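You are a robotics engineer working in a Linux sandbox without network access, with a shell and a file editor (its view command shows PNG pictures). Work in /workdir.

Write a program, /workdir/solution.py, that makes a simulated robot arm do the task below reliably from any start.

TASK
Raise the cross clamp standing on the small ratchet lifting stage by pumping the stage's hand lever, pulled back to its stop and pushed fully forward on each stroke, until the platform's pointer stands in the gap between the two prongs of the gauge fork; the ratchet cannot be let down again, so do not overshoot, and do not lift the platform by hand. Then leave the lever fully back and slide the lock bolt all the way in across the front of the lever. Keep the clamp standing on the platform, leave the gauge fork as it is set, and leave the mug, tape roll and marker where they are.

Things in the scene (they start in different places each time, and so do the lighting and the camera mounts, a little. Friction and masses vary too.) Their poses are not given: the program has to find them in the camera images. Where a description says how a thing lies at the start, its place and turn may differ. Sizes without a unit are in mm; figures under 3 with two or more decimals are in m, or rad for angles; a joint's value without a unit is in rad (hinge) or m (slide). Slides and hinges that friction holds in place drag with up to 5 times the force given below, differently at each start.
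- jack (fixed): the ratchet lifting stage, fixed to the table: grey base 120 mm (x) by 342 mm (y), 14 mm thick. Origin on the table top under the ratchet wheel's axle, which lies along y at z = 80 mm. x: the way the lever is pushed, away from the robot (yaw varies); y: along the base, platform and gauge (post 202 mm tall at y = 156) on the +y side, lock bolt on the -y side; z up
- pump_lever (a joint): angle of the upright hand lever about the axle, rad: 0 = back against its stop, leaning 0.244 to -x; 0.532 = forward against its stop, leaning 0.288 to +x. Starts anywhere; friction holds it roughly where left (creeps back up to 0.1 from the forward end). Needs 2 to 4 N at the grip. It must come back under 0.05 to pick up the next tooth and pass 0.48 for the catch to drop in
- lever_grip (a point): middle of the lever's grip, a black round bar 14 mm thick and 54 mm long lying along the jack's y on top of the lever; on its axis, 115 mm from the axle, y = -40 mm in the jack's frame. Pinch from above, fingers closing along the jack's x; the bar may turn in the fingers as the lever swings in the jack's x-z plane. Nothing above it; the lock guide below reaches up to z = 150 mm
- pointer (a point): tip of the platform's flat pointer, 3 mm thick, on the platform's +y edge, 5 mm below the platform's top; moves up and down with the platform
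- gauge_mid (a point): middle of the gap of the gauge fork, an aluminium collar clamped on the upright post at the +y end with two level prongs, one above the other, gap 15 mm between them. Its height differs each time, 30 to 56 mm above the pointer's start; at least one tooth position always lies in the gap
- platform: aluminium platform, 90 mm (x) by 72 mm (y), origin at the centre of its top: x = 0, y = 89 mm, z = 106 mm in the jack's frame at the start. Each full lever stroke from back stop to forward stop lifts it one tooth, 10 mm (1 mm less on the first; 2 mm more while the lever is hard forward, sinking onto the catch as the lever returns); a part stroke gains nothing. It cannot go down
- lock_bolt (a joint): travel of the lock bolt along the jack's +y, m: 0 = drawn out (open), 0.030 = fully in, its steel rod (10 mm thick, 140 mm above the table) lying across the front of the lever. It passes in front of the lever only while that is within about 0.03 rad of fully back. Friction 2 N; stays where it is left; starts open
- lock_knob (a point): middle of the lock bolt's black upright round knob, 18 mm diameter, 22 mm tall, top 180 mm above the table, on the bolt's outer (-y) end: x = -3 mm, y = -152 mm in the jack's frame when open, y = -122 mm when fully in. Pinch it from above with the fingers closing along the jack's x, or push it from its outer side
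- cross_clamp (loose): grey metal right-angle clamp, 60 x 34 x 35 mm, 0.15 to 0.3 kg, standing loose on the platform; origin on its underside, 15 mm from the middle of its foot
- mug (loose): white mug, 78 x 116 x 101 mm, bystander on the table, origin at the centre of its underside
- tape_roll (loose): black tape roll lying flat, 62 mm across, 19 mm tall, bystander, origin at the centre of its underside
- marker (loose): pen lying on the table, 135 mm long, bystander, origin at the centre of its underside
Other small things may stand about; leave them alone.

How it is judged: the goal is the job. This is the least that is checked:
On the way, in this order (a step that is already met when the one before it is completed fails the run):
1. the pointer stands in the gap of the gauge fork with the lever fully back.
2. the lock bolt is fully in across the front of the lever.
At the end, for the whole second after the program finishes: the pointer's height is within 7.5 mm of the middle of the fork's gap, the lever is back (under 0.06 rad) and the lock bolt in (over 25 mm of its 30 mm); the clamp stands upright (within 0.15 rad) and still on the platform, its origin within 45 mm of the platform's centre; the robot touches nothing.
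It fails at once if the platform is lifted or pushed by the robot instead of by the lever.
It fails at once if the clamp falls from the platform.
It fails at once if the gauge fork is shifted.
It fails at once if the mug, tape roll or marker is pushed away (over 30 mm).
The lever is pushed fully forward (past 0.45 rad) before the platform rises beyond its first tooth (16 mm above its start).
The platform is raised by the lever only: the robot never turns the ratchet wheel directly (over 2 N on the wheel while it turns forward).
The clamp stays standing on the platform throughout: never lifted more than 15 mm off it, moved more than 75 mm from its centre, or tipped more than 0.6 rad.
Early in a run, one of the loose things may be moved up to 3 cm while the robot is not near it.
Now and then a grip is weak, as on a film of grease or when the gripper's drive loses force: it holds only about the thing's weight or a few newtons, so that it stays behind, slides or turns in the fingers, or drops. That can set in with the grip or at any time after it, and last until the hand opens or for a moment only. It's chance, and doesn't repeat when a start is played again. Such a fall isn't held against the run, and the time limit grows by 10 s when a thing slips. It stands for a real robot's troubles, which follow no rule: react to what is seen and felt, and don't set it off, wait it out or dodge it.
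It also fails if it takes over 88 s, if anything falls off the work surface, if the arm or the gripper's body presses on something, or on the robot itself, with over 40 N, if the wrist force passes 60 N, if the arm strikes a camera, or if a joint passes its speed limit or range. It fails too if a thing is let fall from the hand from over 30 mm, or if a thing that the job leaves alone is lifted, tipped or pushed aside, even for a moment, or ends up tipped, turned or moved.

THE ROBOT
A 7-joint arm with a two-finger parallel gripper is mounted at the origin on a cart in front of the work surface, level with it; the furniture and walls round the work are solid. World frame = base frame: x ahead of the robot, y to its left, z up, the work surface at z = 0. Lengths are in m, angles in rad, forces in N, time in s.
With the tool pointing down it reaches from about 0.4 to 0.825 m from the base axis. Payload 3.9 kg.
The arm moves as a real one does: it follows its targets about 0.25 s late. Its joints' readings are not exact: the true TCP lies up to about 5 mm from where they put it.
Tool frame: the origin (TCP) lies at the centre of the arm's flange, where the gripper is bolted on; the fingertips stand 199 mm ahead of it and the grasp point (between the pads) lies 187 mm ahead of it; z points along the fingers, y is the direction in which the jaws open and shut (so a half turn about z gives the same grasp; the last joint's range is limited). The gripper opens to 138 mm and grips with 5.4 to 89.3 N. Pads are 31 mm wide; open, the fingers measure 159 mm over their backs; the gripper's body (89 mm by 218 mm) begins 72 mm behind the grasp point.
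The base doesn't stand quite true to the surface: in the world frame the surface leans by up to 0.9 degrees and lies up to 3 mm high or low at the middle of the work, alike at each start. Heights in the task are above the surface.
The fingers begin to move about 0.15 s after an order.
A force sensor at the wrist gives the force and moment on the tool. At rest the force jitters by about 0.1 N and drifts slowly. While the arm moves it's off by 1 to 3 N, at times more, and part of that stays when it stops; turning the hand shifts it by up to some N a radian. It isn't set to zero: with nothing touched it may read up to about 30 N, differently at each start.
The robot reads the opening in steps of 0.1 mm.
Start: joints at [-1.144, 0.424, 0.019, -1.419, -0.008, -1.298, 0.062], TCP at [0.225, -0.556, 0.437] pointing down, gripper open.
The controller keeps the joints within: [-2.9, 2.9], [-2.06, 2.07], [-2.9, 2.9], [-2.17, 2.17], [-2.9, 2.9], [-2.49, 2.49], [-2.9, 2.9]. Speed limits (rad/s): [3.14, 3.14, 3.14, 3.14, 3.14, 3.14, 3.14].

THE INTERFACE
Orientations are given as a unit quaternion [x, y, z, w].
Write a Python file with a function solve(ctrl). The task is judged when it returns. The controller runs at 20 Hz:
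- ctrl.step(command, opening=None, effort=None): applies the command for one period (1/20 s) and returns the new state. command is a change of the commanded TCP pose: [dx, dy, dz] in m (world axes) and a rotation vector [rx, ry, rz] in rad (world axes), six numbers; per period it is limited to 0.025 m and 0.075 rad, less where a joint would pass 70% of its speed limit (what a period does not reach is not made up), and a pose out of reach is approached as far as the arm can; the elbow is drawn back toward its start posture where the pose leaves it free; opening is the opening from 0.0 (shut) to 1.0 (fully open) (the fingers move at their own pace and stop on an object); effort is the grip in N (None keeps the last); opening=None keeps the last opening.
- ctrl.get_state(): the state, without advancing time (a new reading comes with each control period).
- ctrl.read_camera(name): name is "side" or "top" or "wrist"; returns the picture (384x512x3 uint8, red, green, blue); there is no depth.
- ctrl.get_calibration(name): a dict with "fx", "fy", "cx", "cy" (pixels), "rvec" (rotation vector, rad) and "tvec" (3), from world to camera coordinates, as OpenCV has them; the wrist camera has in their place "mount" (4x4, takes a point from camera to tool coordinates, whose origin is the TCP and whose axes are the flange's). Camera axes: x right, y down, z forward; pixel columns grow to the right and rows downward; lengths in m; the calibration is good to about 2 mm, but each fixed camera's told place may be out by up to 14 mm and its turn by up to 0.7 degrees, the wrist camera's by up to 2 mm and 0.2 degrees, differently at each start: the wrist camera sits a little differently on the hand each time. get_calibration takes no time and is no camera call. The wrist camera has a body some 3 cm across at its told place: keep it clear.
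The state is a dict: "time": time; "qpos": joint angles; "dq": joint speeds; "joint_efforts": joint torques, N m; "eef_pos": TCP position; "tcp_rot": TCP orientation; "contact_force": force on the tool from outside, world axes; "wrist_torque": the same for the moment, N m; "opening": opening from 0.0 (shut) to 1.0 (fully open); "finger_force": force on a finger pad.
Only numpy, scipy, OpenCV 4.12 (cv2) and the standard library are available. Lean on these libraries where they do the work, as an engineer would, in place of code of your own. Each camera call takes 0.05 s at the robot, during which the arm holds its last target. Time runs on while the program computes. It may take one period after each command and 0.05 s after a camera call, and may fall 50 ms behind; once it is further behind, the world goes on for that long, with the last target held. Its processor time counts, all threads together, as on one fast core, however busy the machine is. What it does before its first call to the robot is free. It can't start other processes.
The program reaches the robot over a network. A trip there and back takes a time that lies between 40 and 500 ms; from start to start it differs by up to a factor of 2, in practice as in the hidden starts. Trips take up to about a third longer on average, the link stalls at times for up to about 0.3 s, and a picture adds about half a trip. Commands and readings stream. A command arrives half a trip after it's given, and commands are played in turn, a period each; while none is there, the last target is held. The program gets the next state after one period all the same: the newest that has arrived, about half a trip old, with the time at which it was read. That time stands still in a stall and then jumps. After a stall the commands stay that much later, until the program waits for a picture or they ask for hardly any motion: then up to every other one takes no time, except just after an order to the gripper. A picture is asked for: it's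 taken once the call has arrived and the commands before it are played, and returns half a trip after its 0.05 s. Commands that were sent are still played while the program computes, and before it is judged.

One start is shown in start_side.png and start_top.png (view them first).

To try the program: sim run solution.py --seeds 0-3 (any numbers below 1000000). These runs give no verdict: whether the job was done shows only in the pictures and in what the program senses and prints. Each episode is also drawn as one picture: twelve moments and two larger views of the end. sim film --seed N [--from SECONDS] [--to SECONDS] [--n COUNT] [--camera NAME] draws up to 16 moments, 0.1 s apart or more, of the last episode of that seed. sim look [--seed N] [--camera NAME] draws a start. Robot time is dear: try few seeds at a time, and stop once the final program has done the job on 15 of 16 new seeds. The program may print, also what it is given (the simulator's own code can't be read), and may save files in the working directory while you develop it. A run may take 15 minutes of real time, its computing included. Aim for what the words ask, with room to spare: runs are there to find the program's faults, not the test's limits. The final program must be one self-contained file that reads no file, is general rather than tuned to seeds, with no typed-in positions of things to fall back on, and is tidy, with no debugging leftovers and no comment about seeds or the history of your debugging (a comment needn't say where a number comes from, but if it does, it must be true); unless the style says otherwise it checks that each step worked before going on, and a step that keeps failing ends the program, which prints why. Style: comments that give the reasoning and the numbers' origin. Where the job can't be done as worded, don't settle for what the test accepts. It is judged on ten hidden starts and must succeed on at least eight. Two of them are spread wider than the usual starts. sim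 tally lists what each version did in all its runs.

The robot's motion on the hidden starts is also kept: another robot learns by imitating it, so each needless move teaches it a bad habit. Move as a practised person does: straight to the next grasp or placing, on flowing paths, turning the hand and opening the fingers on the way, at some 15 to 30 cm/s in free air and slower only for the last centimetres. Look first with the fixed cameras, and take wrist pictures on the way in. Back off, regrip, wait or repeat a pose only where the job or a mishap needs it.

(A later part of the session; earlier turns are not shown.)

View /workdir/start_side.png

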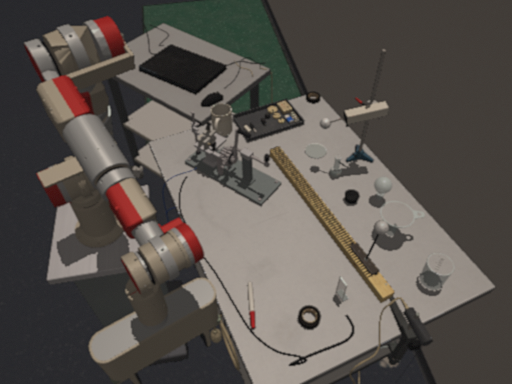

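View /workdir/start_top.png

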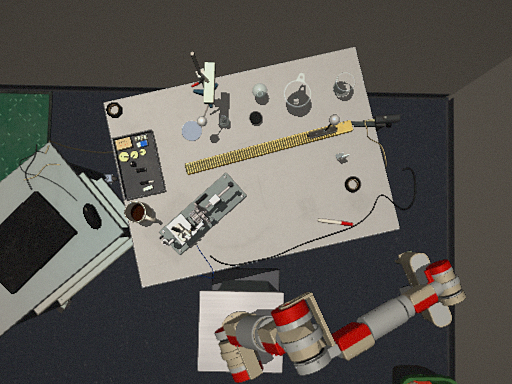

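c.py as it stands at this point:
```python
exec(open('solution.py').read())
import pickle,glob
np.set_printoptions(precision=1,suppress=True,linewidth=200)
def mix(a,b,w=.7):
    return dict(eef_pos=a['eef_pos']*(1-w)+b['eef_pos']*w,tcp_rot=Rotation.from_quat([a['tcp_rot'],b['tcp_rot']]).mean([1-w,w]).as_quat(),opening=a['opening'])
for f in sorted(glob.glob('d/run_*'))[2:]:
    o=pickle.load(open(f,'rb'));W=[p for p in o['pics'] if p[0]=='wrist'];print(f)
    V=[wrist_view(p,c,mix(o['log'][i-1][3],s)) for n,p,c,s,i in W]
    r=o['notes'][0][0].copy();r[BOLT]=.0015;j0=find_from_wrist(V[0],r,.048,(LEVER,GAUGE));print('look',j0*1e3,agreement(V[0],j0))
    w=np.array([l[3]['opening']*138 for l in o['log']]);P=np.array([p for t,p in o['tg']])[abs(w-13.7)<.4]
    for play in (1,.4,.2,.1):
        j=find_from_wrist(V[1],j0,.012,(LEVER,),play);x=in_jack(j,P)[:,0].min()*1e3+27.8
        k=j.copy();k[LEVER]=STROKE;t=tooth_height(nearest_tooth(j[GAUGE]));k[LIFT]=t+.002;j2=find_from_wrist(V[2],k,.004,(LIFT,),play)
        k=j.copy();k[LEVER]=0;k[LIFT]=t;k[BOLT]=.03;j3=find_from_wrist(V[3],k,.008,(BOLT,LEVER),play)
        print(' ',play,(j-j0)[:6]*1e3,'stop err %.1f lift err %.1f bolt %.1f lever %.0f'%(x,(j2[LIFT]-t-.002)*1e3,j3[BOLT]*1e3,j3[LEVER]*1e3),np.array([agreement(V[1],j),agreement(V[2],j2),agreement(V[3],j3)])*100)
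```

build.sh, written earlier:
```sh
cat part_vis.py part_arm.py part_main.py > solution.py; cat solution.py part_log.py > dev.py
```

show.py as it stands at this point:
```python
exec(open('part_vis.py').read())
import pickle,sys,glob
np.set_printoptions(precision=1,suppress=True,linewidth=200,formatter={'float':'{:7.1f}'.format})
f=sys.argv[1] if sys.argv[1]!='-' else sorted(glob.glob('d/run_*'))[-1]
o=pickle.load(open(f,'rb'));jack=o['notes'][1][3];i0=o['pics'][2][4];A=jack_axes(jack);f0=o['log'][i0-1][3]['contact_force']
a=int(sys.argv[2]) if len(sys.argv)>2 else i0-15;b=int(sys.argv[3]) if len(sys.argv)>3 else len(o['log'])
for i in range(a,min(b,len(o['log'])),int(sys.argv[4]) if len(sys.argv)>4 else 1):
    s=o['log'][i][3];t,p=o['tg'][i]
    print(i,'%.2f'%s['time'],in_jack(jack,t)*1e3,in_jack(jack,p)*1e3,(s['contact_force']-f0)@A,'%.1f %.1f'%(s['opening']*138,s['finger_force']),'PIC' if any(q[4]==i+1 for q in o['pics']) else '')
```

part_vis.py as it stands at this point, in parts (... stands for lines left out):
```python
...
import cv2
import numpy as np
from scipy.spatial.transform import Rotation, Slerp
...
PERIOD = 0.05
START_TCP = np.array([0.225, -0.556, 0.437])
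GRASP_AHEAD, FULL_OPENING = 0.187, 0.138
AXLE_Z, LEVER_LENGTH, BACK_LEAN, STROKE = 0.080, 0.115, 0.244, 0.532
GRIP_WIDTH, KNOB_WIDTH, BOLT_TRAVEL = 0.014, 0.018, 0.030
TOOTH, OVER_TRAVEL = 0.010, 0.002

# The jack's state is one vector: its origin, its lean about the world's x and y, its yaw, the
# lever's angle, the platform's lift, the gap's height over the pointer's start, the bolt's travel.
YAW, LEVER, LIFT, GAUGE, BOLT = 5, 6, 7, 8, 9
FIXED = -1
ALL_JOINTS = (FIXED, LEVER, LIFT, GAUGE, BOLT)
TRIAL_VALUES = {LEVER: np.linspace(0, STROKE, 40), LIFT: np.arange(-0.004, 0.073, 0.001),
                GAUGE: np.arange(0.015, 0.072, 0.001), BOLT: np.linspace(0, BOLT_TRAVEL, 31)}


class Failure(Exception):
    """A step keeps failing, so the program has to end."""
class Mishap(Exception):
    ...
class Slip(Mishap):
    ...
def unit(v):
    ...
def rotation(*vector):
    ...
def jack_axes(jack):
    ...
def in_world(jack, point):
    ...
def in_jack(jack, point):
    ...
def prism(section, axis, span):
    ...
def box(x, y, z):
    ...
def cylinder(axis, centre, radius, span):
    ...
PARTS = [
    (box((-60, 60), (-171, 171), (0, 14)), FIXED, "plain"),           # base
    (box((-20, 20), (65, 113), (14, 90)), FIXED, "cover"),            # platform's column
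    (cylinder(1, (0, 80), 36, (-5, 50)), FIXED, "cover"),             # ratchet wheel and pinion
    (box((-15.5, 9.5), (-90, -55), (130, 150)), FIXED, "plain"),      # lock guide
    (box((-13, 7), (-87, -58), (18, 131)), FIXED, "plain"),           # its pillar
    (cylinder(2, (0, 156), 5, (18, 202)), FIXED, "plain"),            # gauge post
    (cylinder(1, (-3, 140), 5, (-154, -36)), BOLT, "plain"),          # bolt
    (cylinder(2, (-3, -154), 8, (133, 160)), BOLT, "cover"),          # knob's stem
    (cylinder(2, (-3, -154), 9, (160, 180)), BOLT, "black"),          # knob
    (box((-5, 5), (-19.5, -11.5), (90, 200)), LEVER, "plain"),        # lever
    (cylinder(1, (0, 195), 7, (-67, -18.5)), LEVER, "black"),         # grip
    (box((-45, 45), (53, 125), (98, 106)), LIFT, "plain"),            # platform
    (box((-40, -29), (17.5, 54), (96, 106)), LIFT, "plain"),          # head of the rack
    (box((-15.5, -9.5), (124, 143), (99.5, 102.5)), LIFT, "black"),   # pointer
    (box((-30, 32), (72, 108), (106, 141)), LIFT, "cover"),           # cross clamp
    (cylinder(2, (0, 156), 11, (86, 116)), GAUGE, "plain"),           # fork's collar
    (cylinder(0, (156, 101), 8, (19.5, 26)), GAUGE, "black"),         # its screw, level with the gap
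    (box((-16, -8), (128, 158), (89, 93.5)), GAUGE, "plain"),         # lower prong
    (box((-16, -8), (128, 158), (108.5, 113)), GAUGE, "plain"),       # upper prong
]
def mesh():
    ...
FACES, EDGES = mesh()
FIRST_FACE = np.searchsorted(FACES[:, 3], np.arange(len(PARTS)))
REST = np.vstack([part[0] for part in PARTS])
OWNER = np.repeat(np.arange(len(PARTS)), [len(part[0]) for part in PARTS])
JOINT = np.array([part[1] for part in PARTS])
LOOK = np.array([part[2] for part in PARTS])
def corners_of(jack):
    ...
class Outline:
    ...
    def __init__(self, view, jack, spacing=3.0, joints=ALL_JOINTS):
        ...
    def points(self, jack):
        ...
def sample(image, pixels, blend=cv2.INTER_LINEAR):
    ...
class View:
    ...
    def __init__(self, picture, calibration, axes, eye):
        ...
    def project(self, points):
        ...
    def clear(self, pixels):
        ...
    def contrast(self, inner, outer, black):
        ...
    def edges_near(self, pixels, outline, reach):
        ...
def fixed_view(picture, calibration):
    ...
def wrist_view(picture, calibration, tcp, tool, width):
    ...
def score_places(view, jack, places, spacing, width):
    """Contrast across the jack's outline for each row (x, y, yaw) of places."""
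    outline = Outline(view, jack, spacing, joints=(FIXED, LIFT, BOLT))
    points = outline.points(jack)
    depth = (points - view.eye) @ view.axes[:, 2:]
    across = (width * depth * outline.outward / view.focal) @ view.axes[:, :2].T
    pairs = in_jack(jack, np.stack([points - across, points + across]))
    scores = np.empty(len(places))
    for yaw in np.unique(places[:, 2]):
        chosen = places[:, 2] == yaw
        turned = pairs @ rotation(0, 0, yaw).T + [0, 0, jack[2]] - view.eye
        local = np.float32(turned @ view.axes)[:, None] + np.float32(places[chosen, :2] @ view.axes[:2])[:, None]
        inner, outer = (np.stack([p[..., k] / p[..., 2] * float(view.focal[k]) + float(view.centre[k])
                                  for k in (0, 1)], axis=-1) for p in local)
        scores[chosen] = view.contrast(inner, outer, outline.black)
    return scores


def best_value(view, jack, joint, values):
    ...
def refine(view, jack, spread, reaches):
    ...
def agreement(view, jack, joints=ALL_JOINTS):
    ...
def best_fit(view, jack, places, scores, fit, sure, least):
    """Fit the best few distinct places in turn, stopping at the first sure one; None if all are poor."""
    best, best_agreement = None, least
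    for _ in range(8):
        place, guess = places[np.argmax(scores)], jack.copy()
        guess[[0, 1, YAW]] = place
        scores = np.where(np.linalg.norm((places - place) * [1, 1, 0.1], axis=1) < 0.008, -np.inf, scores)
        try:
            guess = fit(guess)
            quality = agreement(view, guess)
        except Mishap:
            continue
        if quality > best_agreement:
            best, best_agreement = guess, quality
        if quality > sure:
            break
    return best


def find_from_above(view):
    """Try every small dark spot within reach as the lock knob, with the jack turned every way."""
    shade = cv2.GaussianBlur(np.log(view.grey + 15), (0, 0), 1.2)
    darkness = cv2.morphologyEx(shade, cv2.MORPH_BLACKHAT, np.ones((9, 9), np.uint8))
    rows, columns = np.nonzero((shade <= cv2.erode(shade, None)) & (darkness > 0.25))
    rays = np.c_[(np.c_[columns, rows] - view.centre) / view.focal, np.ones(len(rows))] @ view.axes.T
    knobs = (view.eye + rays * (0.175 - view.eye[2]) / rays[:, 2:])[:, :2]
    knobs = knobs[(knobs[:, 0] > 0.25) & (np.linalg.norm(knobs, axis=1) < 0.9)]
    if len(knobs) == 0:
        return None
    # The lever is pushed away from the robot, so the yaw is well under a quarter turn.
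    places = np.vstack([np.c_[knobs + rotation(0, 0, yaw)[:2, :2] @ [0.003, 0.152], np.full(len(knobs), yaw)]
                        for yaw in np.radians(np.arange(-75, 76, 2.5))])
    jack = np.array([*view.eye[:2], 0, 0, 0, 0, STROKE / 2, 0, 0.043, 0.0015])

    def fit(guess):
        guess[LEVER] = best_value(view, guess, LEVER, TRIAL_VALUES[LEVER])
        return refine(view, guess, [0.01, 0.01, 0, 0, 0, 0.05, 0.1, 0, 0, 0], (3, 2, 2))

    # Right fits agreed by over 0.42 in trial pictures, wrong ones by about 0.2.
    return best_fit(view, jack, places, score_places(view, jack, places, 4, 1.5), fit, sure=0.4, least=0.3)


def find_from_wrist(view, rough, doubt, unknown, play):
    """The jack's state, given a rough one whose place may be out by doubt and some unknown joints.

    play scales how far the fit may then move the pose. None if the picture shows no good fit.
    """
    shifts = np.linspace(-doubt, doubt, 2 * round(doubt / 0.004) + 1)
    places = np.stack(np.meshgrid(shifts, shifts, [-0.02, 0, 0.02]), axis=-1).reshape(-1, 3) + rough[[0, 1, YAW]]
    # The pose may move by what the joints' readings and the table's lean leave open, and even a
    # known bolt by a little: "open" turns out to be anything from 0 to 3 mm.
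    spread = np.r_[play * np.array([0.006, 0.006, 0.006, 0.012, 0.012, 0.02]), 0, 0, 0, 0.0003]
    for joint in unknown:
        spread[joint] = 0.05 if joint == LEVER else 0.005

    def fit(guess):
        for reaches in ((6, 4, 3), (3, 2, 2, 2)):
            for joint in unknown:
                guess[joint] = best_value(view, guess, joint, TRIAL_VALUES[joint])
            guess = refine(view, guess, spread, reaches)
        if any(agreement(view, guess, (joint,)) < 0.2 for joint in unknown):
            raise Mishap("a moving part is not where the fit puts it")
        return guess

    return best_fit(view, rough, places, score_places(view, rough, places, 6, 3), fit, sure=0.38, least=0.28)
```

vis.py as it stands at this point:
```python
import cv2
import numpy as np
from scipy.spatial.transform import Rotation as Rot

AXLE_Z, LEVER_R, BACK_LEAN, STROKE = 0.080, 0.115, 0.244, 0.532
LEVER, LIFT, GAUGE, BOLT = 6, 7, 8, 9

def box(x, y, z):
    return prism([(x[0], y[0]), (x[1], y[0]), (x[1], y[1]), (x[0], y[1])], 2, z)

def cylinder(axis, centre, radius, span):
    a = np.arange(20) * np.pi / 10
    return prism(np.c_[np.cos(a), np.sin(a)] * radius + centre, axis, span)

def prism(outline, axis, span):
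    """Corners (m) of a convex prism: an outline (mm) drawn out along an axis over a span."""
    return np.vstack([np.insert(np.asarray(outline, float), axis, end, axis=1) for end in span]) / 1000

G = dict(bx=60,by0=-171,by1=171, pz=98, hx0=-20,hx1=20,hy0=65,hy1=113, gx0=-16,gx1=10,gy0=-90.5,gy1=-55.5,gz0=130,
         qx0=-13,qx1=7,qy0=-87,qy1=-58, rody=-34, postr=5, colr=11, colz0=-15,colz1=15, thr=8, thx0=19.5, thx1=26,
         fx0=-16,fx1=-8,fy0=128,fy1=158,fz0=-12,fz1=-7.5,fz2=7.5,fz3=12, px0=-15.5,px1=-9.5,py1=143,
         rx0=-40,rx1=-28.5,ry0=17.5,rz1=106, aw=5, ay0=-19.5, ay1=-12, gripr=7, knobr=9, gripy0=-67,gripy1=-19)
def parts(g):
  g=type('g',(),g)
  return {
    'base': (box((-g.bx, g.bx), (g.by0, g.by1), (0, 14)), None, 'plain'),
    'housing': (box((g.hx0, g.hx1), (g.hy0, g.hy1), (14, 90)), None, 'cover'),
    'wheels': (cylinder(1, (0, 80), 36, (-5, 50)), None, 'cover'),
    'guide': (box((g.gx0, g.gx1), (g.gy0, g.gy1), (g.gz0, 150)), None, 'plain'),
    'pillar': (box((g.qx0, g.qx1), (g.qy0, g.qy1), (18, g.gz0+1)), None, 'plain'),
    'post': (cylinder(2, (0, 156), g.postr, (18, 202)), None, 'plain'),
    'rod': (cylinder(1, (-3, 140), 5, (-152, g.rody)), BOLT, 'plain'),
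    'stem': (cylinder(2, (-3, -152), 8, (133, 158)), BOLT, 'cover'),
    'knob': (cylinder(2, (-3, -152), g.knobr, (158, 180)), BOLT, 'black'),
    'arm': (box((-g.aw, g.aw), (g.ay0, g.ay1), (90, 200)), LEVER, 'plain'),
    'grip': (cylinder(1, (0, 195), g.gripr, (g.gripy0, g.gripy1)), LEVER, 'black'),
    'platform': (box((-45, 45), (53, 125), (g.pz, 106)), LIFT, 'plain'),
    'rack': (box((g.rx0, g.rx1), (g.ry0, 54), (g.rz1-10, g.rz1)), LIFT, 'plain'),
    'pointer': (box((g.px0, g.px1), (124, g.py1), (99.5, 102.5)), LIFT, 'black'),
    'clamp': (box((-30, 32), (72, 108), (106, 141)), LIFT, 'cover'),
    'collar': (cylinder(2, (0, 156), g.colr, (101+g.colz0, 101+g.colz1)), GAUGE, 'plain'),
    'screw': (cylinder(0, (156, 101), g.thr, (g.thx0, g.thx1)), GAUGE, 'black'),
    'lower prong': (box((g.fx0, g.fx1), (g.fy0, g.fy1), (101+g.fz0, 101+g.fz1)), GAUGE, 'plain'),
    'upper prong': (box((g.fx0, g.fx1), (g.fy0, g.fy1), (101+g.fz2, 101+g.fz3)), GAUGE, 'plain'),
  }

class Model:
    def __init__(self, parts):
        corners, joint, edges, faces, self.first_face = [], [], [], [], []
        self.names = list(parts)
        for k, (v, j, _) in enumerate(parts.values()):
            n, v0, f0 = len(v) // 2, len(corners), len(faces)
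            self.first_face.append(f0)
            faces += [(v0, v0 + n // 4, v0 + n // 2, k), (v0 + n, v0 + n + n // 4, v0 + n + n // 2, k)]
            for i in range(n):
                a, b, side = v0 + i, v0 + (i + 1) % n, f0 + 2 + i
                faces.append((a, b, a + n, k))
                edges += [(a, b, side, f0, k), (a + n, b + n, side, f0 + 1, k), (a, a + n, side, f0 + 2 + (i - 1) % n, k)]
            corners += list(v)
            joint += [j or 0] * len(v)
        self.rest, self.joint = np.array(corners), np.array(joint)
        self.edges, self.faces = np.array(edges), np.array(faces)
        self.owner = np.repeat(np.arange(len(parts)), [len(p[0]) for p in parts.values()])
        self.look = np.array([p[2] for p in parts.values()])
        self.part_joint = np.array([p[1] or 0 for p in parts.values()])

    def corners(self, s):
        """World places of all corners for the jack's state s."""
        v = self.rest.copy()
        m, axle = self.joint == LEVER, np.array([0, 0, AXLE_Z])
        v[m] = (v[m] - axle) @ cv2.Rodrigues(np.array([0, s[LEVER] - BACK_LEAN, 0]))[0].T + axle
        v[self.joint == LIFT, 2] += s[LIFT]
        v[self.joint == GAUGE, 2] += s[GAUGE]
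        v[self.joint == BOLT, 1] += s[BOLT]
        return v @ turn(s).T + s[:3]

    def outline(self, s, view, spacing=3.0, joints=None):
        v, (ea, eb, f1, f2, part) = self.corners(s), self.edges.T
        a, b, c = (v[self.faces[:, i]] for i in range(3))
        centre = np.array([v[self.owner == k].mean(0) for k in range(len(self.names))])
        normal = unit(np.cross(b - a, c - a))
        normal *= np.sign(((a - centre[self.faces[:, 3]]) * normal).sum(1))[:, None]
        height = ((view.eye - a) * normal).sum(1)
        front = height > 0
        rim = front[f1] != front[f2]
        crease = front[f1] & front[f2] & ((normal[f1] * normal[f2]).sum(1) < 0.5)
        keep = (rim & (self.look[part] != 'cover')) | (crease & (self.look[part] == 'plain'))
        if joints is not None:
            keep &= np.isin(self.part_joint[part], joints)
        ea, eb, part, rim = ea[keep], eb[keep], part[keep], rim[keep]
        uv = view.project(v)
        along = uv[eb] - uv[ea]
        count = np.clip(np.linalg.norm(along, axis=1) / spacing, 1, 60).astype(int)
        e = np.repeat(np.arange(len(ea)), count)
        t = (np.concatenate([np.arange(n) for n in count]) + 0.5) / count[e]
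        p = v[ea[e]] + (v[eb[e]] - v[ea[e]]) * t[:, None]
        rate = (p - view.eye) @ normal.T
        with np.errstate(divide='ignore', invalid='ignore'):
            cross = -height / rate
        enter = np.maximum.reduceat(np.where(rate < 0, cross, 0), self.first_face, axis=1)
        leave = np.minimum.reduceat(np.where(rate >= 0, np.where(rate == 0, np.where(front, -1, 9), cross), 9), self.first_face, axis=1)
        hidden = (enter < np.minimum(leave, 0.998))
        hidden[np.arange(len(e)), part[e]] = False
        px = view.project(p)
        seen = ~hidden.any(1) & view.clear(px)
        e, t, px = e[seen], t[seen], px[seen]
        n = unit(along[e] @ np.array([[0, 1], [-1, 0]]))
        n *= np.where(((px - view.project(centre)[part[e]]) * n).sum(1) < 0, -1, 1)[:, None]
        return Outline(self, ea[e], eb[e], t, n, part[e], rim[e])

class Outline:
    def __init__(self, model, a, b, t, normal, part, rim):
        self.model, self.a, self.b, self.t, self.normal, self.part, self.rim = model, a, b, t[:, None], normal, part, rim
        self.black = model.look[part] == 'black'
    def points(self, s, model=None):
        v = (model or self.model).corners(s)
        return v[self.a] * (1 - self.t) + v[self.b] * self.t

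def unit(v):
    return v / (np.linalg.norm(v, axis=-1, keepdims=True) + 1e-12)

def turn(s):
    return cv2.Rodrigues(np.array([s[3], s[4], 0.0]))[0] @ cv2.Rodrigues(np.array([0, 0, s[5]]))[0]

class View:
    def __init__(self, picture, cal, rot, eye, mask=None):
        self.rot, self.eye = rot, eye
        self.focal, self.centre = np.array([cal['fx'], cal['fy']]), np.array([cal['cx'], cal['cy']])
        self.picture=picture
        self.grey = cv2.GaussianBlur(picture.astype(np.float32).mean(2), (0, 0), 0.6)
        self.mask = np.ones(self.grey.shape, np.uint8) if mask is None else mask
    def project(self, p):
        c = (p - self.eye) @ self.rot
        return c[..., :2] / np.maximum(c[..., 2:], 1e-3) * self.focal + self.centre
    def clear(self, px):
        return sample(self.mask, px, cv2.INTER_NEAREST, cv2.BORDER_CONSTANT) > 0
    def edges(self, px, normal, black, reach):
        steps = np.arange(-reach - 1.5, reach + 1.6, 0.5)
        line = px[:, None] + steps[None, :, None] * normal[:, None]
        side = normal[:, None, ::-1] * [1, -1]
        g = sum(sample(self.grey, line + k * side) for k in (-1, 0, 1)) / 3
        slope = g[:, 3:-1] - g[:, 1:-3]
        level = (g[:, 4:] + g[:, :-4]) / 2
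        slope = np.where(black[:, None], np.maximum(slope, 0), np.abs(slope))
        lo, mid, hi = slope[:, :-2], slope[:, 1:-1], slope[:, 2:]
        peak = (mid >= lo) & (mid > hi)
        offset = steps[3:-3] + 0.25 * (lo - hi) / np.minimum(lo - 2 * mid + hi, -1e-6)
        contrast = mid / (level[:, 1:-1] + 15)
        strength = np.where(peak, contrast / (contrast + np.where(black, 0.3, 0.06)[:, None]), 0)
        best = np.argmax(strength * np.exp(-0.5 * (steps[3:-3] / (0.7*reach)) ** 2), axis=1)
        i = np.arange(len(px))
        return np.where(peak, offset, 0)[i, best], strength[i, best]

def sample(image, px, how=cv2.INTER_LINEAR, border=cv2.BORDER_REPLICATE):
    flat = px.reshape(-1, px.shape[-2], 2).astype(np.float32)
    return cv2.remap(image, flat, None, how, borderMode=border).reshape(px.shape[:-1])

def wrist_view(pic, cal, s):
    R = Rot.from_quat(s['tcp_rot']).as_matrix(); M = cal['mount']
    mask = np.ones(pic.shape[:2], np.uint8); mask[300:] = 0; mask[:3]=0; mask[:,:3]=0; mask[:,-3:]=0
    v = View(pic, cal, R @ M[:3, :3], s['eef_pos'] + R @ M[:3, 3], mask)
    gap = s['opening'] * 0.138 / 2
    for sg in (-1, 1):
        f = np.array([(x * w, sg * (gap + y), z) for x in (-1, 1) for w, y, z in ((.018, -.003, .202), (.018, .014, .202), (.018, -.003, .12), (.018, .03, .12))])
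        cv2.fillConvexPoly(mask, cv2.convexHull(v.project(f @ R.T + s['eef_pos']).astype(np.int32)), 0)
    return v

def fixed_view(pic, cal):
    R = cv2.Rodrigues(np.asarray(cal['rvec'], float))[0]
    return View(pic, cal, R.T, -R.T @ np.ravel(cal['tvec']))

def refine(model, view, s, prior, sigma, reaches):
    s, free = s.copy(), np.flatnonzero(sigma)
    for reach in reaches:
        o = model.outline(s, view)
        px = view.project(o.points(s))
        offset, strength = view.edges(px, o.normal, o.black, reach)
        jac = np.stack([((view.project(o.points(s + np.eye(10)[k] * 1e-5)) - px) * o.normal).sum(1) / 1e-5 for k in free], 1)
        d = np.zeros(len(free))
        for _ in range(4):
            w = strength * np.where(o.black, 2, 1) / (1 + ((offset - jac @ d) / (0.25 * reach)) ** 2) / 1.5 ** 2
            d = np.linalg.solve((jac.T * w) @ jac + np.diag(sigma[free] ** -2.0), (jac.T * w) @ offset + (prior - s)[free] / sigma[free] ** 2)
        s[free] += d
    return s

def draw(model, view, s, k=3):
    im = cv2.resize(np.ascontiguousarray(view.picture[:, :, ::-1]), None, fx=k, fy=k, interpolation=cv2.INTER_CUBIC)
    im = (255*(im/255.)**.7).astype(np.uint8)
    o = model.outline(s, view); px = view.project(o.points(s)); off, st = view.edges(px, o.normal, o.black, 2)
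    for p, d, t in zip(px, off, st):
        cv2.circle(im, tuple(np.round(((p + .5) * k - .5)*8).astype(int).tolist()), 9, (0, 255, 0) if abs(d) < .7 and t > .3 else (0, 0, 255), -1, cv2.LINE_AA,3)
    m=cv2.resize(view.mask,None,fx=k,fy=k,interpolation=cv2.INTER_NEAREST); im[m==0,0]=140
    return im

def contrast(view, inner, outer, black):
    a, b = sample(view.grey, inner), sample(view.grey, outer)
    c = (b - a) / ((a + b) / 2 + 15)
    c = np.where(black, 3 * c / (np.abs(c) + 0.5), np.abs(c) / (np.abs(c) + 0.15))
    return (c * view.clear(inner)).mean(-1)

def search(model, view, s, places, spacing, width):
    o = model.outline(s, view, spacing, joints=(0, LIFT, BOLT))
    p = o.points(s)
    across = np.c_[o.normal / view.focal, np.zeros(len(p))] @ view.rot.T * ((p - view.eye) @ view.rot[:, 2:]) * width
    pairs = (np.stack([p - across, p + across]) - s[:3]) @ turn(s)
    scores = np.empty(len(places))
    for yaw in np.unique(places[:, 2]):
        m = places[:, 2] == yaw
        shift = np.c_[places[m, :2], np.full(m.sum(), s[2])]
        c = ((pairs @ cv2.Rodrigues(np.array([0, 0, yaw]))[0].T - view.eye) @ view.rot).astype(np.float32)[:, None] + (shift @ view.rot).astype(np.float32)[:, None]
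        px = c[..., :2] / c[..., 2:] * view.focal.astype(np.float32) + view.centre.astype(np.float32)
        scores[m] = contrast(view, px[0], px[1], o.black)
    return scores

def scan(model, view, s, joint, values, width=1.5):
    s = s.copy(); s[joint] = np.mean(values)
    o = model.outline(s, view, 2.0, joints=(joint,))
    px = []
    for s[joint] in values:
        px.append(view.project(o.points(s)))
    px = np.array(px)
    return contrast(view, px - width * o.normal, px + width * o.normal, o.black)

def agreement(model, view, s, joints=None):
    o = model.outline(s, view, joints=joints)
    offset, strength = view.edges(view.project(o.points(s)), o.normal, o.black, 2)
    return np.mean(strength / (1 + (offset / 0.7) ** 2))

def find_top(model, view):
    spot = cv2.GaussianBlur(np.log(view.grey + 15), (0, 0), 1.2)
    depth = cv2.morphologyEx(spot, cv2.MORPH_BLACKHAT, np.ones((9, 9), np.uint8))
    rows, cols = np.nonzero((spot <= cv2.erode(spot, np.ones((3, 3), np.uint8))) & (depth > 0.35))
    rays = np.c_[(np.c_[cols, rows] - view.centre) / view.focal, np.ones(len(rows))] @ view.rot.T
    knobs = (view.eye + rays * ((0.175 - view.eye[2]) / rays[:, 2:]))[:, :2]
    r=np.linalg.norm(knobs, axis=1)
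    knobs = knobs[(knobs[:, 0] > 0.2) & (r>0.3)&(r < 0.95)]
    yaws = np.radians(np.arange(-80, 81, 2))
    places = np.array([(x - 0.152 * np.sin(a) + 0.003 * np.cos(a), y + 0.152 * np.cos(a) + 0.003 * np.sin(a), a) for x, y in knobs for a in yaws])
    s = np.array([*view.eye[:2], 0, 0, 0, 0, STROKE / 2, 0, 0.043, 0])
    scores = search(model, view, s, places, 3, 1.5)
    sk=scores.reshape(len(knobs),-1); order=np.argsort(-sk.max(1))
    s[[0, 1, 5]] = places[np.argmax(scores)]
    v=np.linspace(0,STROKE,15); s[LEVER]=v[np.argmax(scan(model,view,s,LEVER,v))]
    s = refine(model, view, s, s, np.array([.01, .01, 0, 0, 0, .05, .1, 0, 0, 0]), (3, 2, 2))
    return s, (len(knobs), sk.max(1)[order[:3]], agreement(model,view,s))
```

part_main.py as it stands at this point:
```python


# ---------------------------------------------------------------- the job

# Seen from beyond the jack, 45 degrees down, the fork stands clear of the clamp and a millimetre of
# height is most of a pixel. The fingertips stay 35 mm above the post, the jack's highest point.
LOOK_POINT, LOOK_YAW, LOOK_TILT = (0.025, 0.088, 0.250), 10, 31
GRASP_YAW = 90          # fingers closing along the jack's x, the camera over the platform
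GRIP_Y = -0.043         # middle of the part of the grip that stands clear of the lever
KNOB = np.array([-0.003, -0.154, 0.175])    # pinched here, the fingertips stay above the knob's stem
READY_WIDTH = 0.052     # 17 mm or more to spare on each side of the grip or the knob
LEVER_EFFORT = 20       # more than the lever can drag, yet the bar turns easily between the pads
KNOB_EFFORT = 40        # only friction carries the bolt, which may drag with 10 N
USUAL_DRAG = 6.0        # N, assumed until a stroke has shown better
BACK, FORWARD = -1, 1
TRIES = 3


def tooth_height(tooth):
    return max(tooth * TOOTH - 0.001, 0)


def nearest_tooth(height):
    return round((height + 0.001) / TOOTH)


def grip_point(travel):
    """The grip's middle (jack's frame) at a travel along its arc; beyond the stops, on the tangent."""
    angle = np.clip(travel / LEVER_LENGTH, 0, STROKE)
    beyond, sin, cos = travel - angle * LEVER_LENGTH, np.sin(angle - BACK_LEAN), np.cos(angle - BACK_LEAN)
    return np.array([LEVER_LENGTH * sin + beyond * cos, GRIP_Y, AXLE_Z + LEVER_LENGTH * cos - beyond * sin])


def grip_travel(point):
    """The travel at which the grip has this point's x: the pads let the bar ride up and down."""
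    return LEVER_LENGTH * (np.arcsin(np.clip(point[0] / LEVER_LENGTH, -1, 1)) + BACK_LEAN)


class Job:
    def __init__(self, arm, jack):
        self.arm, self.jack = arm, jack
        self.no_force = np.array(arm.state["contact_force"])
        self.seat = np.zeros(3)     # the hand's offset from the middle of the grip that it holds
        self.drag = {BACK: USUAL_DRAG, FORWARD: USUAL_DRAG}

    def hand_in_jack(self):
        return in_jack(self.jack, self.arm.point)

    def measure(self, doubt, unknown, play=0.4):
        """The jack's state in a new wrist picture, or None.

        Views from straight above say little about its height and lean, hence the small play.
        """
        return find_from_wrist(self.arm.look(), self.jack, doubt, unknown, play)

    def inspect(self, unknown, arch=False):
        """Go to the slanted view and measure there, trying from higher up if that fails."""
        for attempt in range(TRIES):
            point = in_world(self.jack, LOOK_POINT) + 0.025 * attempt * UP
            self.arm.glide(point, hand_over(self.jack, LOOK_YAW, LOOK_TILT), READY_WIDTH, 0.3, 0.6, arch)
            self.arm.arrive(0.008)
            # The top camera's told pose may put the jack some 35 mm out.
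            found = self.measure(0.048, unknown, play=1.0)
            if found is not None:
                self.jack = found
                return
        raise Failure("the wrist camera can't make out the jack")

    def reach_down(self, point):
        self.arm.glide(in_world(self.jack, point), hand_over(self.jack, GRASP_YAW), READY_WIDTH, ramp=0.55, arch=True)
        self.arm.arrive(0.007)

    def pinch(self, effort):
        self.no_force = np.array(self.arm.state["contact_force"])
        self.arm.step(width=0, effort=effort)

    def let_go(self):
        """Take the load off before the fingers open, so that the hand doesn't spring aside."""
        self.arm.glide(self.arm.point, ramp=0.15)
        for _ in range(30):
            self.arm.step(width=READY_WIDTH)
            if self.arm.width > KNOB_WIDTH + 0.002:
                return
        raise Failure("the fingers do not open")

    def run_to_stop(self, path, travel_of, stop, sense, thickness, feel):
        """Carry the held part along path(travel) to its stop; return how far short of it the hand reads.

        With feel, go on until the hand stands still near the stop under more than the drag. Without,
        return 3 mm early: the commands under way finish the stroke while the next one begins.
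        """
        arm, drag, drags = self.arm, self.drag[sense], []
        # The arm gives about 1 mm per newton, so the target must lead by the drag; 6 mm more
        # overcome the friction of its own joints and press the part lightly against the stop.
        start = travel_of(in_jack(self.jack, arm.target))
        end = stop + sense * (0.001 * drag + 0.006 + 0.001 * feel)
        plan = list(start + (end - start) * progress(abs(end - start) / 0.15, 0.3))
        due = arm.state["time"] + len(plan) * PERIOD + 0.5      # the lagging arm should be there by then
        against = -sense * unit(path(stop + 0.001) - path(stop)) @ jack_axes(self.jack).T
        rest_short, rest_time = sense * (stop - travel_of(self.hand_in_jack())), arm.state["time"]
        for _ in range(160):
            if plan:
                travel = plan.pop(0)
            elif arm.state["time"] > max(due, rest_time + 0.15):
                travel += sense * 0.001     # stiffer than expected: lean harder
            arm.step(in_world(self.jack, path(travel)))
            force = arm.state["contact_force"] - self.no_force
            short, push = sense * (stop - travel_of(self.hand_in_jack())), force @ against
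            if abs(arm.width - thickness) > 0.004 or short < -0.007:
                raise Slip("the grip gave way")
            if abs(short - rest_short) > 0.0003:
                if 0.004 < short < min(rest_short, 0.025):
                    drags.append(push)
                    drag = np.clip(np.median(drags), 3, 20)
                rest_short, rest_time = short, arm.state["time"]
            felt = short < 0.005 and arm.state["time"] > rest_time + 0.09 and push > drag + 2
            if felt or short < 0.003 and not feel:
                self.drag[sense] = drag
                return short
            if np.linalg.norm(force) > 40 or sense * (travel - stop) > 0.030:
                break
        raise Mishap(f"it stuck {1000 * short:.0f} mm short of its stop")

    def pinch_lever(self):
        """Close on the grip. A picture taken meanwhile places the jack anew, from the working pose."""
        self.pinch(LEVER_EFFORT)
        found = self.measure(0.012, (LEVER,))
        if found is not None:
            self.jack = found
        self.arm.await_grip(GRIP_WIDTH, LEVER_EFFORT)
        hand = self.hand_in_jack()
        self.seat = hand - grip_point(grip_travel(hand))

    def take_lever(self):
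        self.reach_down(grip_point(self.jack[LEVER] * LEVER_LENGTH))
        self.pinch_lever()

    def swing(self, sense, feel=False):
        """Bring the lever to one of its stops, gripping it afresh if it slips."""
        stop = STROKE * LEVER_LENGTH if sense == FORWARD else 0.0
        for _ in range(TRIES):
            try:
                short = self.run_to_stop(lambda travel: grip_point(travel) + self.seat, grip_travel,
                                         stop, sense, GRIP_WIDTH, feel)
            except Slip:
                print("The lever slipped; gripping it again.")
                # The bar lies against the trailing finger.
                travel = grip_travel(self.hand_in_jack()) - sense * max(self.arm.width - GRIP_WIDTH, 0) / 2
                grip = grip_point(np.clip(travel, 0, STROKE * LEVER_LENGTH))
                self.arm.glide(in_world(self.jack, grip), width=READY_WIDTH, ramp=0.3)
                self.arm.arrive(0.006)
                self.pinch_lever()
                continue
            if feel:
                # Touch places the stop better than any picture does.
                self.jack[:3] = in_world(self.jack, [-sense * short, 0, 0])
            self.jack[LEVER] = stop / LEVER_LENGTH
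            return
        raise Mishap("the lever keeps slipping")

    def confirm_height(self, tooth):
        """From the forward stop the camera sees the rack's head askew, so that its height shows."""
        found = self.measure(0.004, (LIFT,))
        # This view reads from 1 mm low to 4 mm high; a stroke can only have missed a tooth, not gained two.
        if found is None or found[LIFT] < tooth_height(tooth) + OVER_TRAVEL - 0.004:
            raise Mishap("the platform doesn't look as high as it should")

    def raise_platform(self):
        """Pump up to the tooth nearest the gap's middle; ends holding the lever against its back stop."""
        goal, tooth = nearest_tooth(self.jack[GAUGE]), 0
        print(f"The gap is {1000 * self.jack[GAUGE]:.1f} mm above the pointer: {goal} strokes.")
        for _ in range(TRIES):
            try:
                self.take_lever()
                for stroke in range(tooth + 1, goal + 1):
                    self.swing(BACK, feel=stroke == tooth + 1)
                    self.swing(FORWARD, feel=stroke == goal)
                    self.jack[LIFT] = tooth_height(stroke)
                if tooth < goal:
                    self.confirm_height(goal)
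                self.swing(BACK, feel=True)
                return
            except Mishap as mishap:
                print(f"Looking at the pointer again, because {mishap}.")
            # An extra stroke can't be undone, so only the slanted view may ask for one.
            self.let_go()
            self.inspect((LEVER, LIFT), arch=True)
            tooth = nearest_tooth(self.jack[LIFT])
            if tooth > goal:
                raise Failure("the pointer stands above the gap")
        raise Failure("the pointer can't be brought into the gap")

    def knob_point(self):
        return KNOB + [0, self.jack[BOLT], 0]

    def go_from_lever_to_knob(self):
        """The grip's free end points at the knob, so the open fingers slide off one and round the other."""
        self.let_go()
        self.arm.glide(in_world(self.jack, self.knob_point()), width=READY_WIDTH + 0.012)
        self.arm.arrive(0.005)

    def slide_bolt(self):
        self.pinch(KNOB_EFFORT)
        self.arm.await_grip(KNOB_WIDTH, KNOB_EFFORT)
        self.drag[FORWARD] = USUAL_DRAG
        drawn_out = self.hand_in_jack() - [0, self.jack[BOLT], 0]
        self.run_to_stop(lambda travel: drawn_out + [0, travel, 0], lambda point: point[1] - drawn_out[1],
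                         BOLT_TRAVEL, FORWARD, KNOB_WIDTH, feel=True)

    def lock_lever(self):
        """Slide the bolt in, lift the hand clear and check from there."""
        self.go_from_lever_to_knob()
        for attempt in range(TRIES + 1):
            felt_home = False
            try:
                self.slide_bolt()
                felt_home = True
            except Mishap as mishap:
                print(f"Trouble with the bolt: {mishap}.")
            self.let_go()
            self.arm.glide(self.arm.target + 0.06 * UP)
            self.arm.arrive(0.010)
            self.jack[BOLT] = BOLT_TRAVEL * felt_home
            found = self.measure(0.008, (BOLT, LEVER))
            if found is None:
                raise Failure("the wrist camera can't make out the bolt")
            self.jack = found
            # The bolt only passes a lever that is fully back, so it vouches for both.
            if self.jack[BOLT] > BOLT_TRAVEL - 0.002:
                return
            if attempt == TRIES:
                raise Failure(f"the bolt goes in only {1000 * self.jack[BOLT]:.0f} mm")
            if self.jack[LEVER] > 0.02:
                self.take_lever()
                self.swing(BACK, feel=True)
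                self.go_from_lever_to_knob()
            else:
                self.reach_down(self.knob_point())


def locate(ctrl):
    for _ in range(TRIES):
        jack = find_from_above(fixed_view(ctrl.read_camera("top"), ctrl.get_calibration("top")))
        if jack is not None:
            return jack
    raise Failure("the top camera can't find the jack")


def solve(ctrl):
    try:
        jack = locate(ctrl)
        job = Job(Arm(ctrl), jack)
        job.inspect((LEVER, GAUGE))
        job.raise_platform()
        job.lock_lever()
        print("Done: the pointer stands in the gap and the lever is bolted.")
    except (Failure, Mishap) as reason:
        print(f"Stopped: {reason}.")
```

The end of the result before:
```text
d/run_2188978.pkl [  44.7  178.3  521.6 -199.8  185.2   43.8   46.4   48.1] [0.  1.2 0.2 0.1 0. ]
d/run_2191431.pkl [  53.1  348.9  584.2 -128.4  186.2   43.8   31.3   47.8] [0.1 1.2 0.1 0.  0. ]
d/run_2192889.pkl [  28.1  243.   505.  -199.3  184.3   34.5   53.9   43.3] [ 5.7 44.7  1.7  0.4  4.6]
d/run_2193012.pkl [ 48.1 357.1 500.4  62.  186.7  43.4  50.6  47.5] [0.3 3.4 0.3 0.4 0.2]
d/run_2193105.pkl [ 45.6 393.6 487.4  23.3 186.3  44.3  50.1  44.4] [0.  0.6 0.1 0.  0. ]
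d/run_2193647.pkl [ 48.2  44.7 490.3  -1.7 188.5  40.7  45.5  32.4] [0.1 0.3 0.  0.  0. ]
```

```bash
cd /workdir; cat > c.py <<'E'
exec(open('solution.py').read());exec(open('dbg.py').read())
import pickle,glob,sys
np.set_printoptions(precision=1,suppress=True,linewidth=200);rng=np.random.default_rng(0)
o=pickle.load(open('d/run_2192889.pkl','rb'));v,p=views(o)[0];j=o['notes'][0][3]
for t in range(60):
    r=o['notes'][0][0].copy();r[BOLT]=.0015;r[:2]=j[:2]+rng.uniform(-.044,.044,2);r[YAW]=j[YAW]+rng.uniform(-.04,.04);r[2]=rng.uniform(-.005,.005);r[LEVER]=rng.uniform(0,.5)
    k=find_from_wrist(v,r,.048,(LEVER,GAUGE),1.)
    if k is None or abs(k[GAUGE]-.0337)>.0005:
        print((r-j)*1e3,None if k is None else ((k-j)*1e3,agreement(v,k)));cv2.imwrite('z.png',draw(v,p,k)[:900])
E
export OMP_NUM_THREADS=1 OPENBLAS_NUM_THREADS=1; python3 c.py
```

View /workdir/z.png

```text
[11.4 37.6 10.2 -5.3 -4.  -4.8  5.   0.   9.4  1.5] (array([ 4.6,  1.3,  6.6,  2.2, -2.7, -9. ,  7.7,  0. ,  1.1,  1.5]), np.float64(0.2821103030366854))
[ 37.6  41.2   9.3  -5.3  -4.  -38.8 245.6   0.    9.4   1.5] (array([  0.6,  -0.9,   5.4,   1.3,  -3.2, -22.1,  39.9,   0. ,  -1.2,   1.4]), np.float64(0.2944620251055207))
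[ -7.7  28.   10.2  -5.3  -4.   10.1 -60.3   0.    9.4   1.5] (array([  0. ,  -0.2,   4.4,   0.3, -16.4,   1. ,  42.8,   0. ,  -5.5,   1.4]), np.float64(0.3445241972429856))
[  17.8   39.1    9.3   -5.3   -4.   -29.9 -215.3    0.     9.4    1.5] None
```

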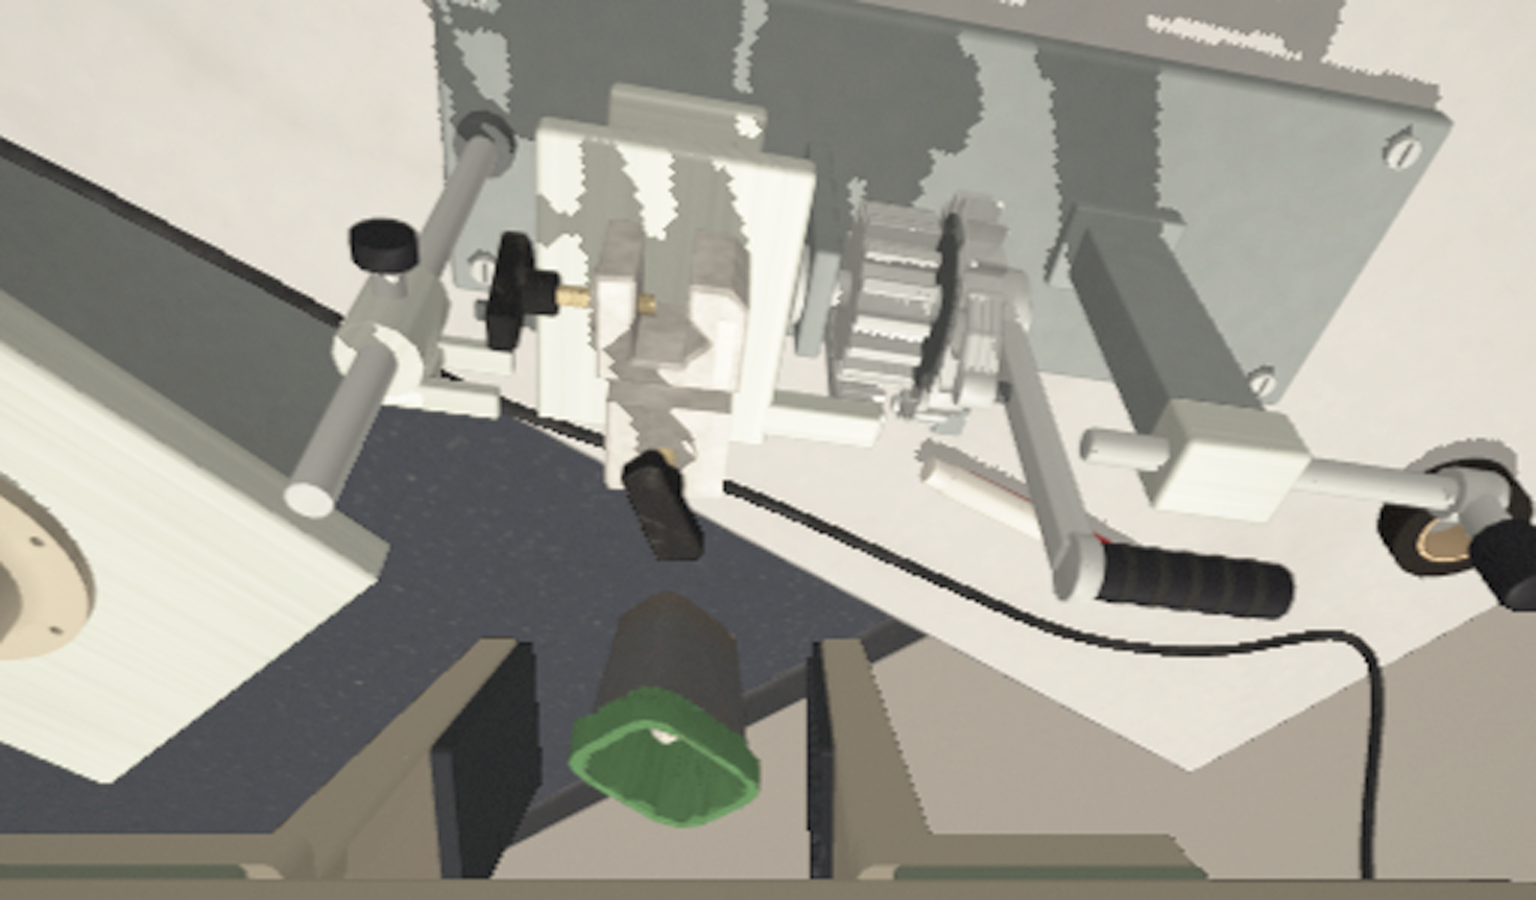

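```bash
cd /workdir; cat > ed.py <<'E'
def edit(f,pairs):
    s=open(f).read()
    for a,b in pairs:
        assert a in s,a
        s=s.replace(a,b)
    open(f,'w').write(s)
E
python3 - <<'E'
from ed import edit
edit('part_vis.py',[
("each row (x, y, yaw) of places","each row (x, y, z, yaw) of places"),
("np.unique(places[:, 2])","np.unique(places[:, 3])"),("chosen = places[:, 2] == yaw","chosen = places[:, 3] == yaw"),
("rotation(0, 0, yaw).T + [0, 0, jack[2]] - view.eye","rotation(0, 0, yaw).T - view.eye"),
("np.float32(places[chosen, :2] @ view.axes[:2])","np.float32(places[chosen, :3] @ view.axes)"),
("guess[[0, 1, YAW]] = place","guess[PLACE] = place"),("* [1, 1, 0.1], axis=1) < 0.008","* [1, 1, 1, 0.1], axis=1) < 0.0065"),
("FIXED = -1\n","PLACE = [0, 1, 2, YAW]\nFIXED = -1\n"),
('''    places = np.vstack([np.c_[knobs + rotation(0, 0, yaw)[:2, :2] @ [0.003, 0.152], np.full(len(knobs), yaw)]
''','''    places = np.vstack([np.c_[knobs + rotation(0, 0, yaw)[:2, :2] @ [0.003, 0.152], np.tile([0, yaw], (len(knobs), 1))]
'''),
("    places = np.stack(np.meshgrid(shifts, shifts, [-0.02, 0, 0.02]), axis=-1).reshape(-1, 3) + rough[[0, 1, YAW]]\n",
 "    grid = np.meshgrid(shifts, shifts, play * np.array([-0.007, 0, 0.007]), play * np.array([-0.025, 0, 0.025]))\n    places = np.stack(grid, axis=-1).reshape(-1, 4) + rough[PLACE]\n"),
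("def find_from_wrist(view, rough, doubt, unknown, play):","def find_from_wrist(view, rough, doubt, unknown, play, least):"),
("play scales how far the fit may then move the pose. None if the picture shows no good fit.","play scales how far the fit may then move the pose. None if no fit reaches the least agreement."),
("    return best_fit(view, rough, places, score_places(view, rough, places, 6, 3), fit, sure=0.38, least=0.28)",
 "    # Right fits agreed by 0.38 to 0.5 in trial pictures, those some millimetres out by under 0.35.\n    return best_fit(view, rough, places, score_places(view, rough, places, 7, 3), fit, sure=0.38, least=least)"),
("Right fits agreed by over 0.42 in trial pictures, wrong ones by about 0.2.","Right fits agreed by 0.37 or more in trial pictures, a wrong one by 0.22."),
])
edit('part_main.py',[
("def measure(self, doubt, unknown, play=0.4):","def measure(self, doubt, unknown, play=0.4, least=0.28):"),("doubt, unknown, play)","doubt, unknown, play, least)"),
("found = self.measure(0.048, unknown, play=1.0)","found = self.measure(0.048, unknown, play=1.0, least=0.36 - 0.025 * attempt)"),
("in_world(self.jack, LOOK_POINT) + 0.025 * attempt * UP","in_world(self.jack, LOOK_POINT) + (self.jack[LIFT] + 0.025 * attempt) * UP"),
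("The fingertips stay 35 mm above the post, the jack's highest point.","The fingertips stay 30 mm above the post and the lever."),
])
E
sh build.sh; sed -i 's/(LEVER,GAUGE),1.)/(LEVER,GAUGE),1.,.36)/; s/range(10)/range(int(sys.argv[2]))/' stress.py c.py
export OMP_NUM_THREADS=1 OPENBLAS_NUM_THREADS=1; python3 c.py & python3 stress.py 1 25; wait
```

```bash
cd /workdir; sim run dev.py --seeds 23,61,48 
```

```text
d/run_2188978.pkl [  44.7  178.3  521.7 -199.7  185.3   44.1   46.4   48.1] [0.  0.3 0.  0.  0. ]
d/run_2191431.pkl [  53.2  349.7  584.2 -128.4  186.2   43.8   31.4   47.6] [0.  0.2 0.  0.  0. ]
d/run_2192889.pkl [  33.8  243.   506.7 -199.3  184.2   48.4   54.7   45.6] [0.  0.3 0.  0.  0. ]
d/run_2193012.pkl [ 48.1 357.2 500.4  62.  186.7  43.6  50.6  47.4] [0.3 3.2 0.3 0.4 0.2]
d/run_2193105.pkl [ 45.5 393.5 487.4  23.3 186.3  44.3  50.   44.2] [0.  0.2 0.  0.  0. ]
d/run_2193647.pkl [ 48.2  44.4 490.3  -1.7 188.4  40.7  45.3  32.5] [0.  0.7 0.  0.  0. ]
```

```text
seed 23: ran (29.77 s, 0.4 s of it while the program computed)
  peaks (forces smoothed over 0.04 s; joint_speed as a share of its limit): {'wrist_N': 34.46, 'joint_speed': 0.54}
  printed:
      t=3.7 [477.4, 36.9, -1.4, 2.2, 6.6, 299.5, 45.0, 0.0, 48.3, 1.6]
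    The gap is 48.3 mm above the pointer: 5 strokes.
      t=6.5 [481.7, 41.9, -2.2, 5.0, 1.1, 311.2, 54.0, 0.0, 48.3, 1.7]
        run 6.7-7.7 short -0.8 drag 6.0
        run 7.7-9.1 short 2.1 drag 8.8
        run 9.1-10.4 short 2.1 drag 7.8
        run 10.4-11.8 short -0.3 drag 9.2
        run 11.8-13.2 short 1.8 drag 6.3
        run 13.2-14.5 short 2.9 drag 9.8
        run 14.5-15.7 short 2.5 drag 6.8
        run 15.7-16.8 short 0.9 drag 10.0
        run 16.8-18.1 short 2.0 drag 7.5
        run 18.1-19.4 short -0.7 drag 10.3
      t=19.7 [482.3, 41.4, -2.9, 6.5, -2.8, 309.8, 532.0, 53.0, 48.3, 1.8]
        run 19.7-21.2 short -0.7 drag 8.1
        run 23.6-26.4 short 0.2 drag 7.3
      t=28.4 [481.6, 43.0, -2.9, 9.0, -0.9, 312.6, -3.0, 49.0, 48.3, 29.9]
    Done: the pointer stands in the gap and the lever is bolted.
    /workdir/d/run_2199808.pkl
seed 61: ran (31.24 s, 0.38 s of it while the program computed)
  peaks (forces smoothed over 0.04 s; joint_speed as a share of its limit): {'wrist_N': 24.29, 'joint_speed': 0.47}
  printed:
      t=3.6 [576.6, -114.0, -5.1, 10.3, -0.6, 259.8, 382.8, 0.0, 56.4, 1.7]
    The gap is 56.4 mm above the pointer: 6 strokes.
      t=6.6 [581.2, -115.3, -6.4, 6.3, -4.5, 264.4, 391.8, 0.0, 56.4, 1.8]
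        run 6.7-7.9 short 1.7 drag 6.0
        run 7.9-9.1 short 2.9 drag 6.7
        run 9.1-10.3 short 1.9 drag 6.1
        run 10.3-11.6 short 2.5 drag 7.5
        run 11.6-12.9 short 0.1 drag 6.8
        run 12.9-14.3 short 1.2 drag 8.5
        run 14.3-15.5 short 1.0 drag 7.3
        run 15.5-16.7 short 1.9 drag 7.5
        run 16.7-18.0 short 2.1 drag 6.9
        run 18.0-19.2 short 2.8 drag 8.0
        run 19.2-20.4 short 1.7 drag 7.4
        run 20.4-21.8 short -0.4 drag 7.9
      t=22.1 [581.9, -115.1, -5.1, 6.1, -6.0, 265.9, 532.0, 61.3, 56.4, 2.0]
        run 22.1-23.5 short -0.3 drag 6.4
        run 26.1-27.8 short 0.4 drag 12.9
      t=29.8 [581.7, -115.2, -5.7, 5.6, -2.1, 266.9, -1.7, 59.0, 56.4, 30.1]
    Done: the pointer stands in the gap and the lever is bolted.
    /workdir/d/run_2199881.pkl
seed 48: ran (26.69 s, 0.37 s of it while the program computed)
  peaks (forces smoothed over 0.04 s; joint_speed as a share of its limit): {'wrist_N': 25.79, 'joint_speed': 0.56}
  printed:
      t=4.2 [457.6, 86.2, -4.7, 9.2, 5.7, 741.6, 124.8, 0.0, 43.9, 0.9]
    The gap is 43.9 mm above the pointer: 4 strokes.
      t=7.4 [458.8, 86.6, -3.2, 6.6, 3.3, 744.7, 136.9, 0.0, 43.9, 0.7]
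        run 7.6-8.4 short 1.6 drag 9.3
        run 8.4-9.8 short 1.5 drag 9.9
        run 9.8-11.0 short 2.0 drag 8.2
        run 11.0-12.3 short 1.8 drag 9.7
        run 12.3-13.7 short 2.3 drag 7.4
        run 13.7-15.0 short 0.8 drag 9.4
        run 15.0-16.3 short 2.9 drag 7.9
        run 16.3-17.6 short -0.4 drag 10.0
      t=17.9 [459.7, 87.8, -4.5, 12.9, -1.6, 749.0, 532.0, 41.5, 43.9, 0.6]
        run 17.9-19.9 short -0.3 drag 9.1
        run 22.4-23.4 short -0.7 drag 3.8
      t=25.3 [459.1, 87.7, -3.6, 8.1, 3.7, 747.1, -6.6, 39.0, 43.9, 30.3]
    Done: the pointer stands in the gap and the lever is bolted.
    /workdir/d/run_2199754.pkl
seed 23 drawn, picture: /workdir/pics/film_12_23.png
seed 48 drawn, picture: /workdir/pics/film_12_48.png
seed 61 drawn, picture: /workdir/pics/film_12_61.png
3 run
```

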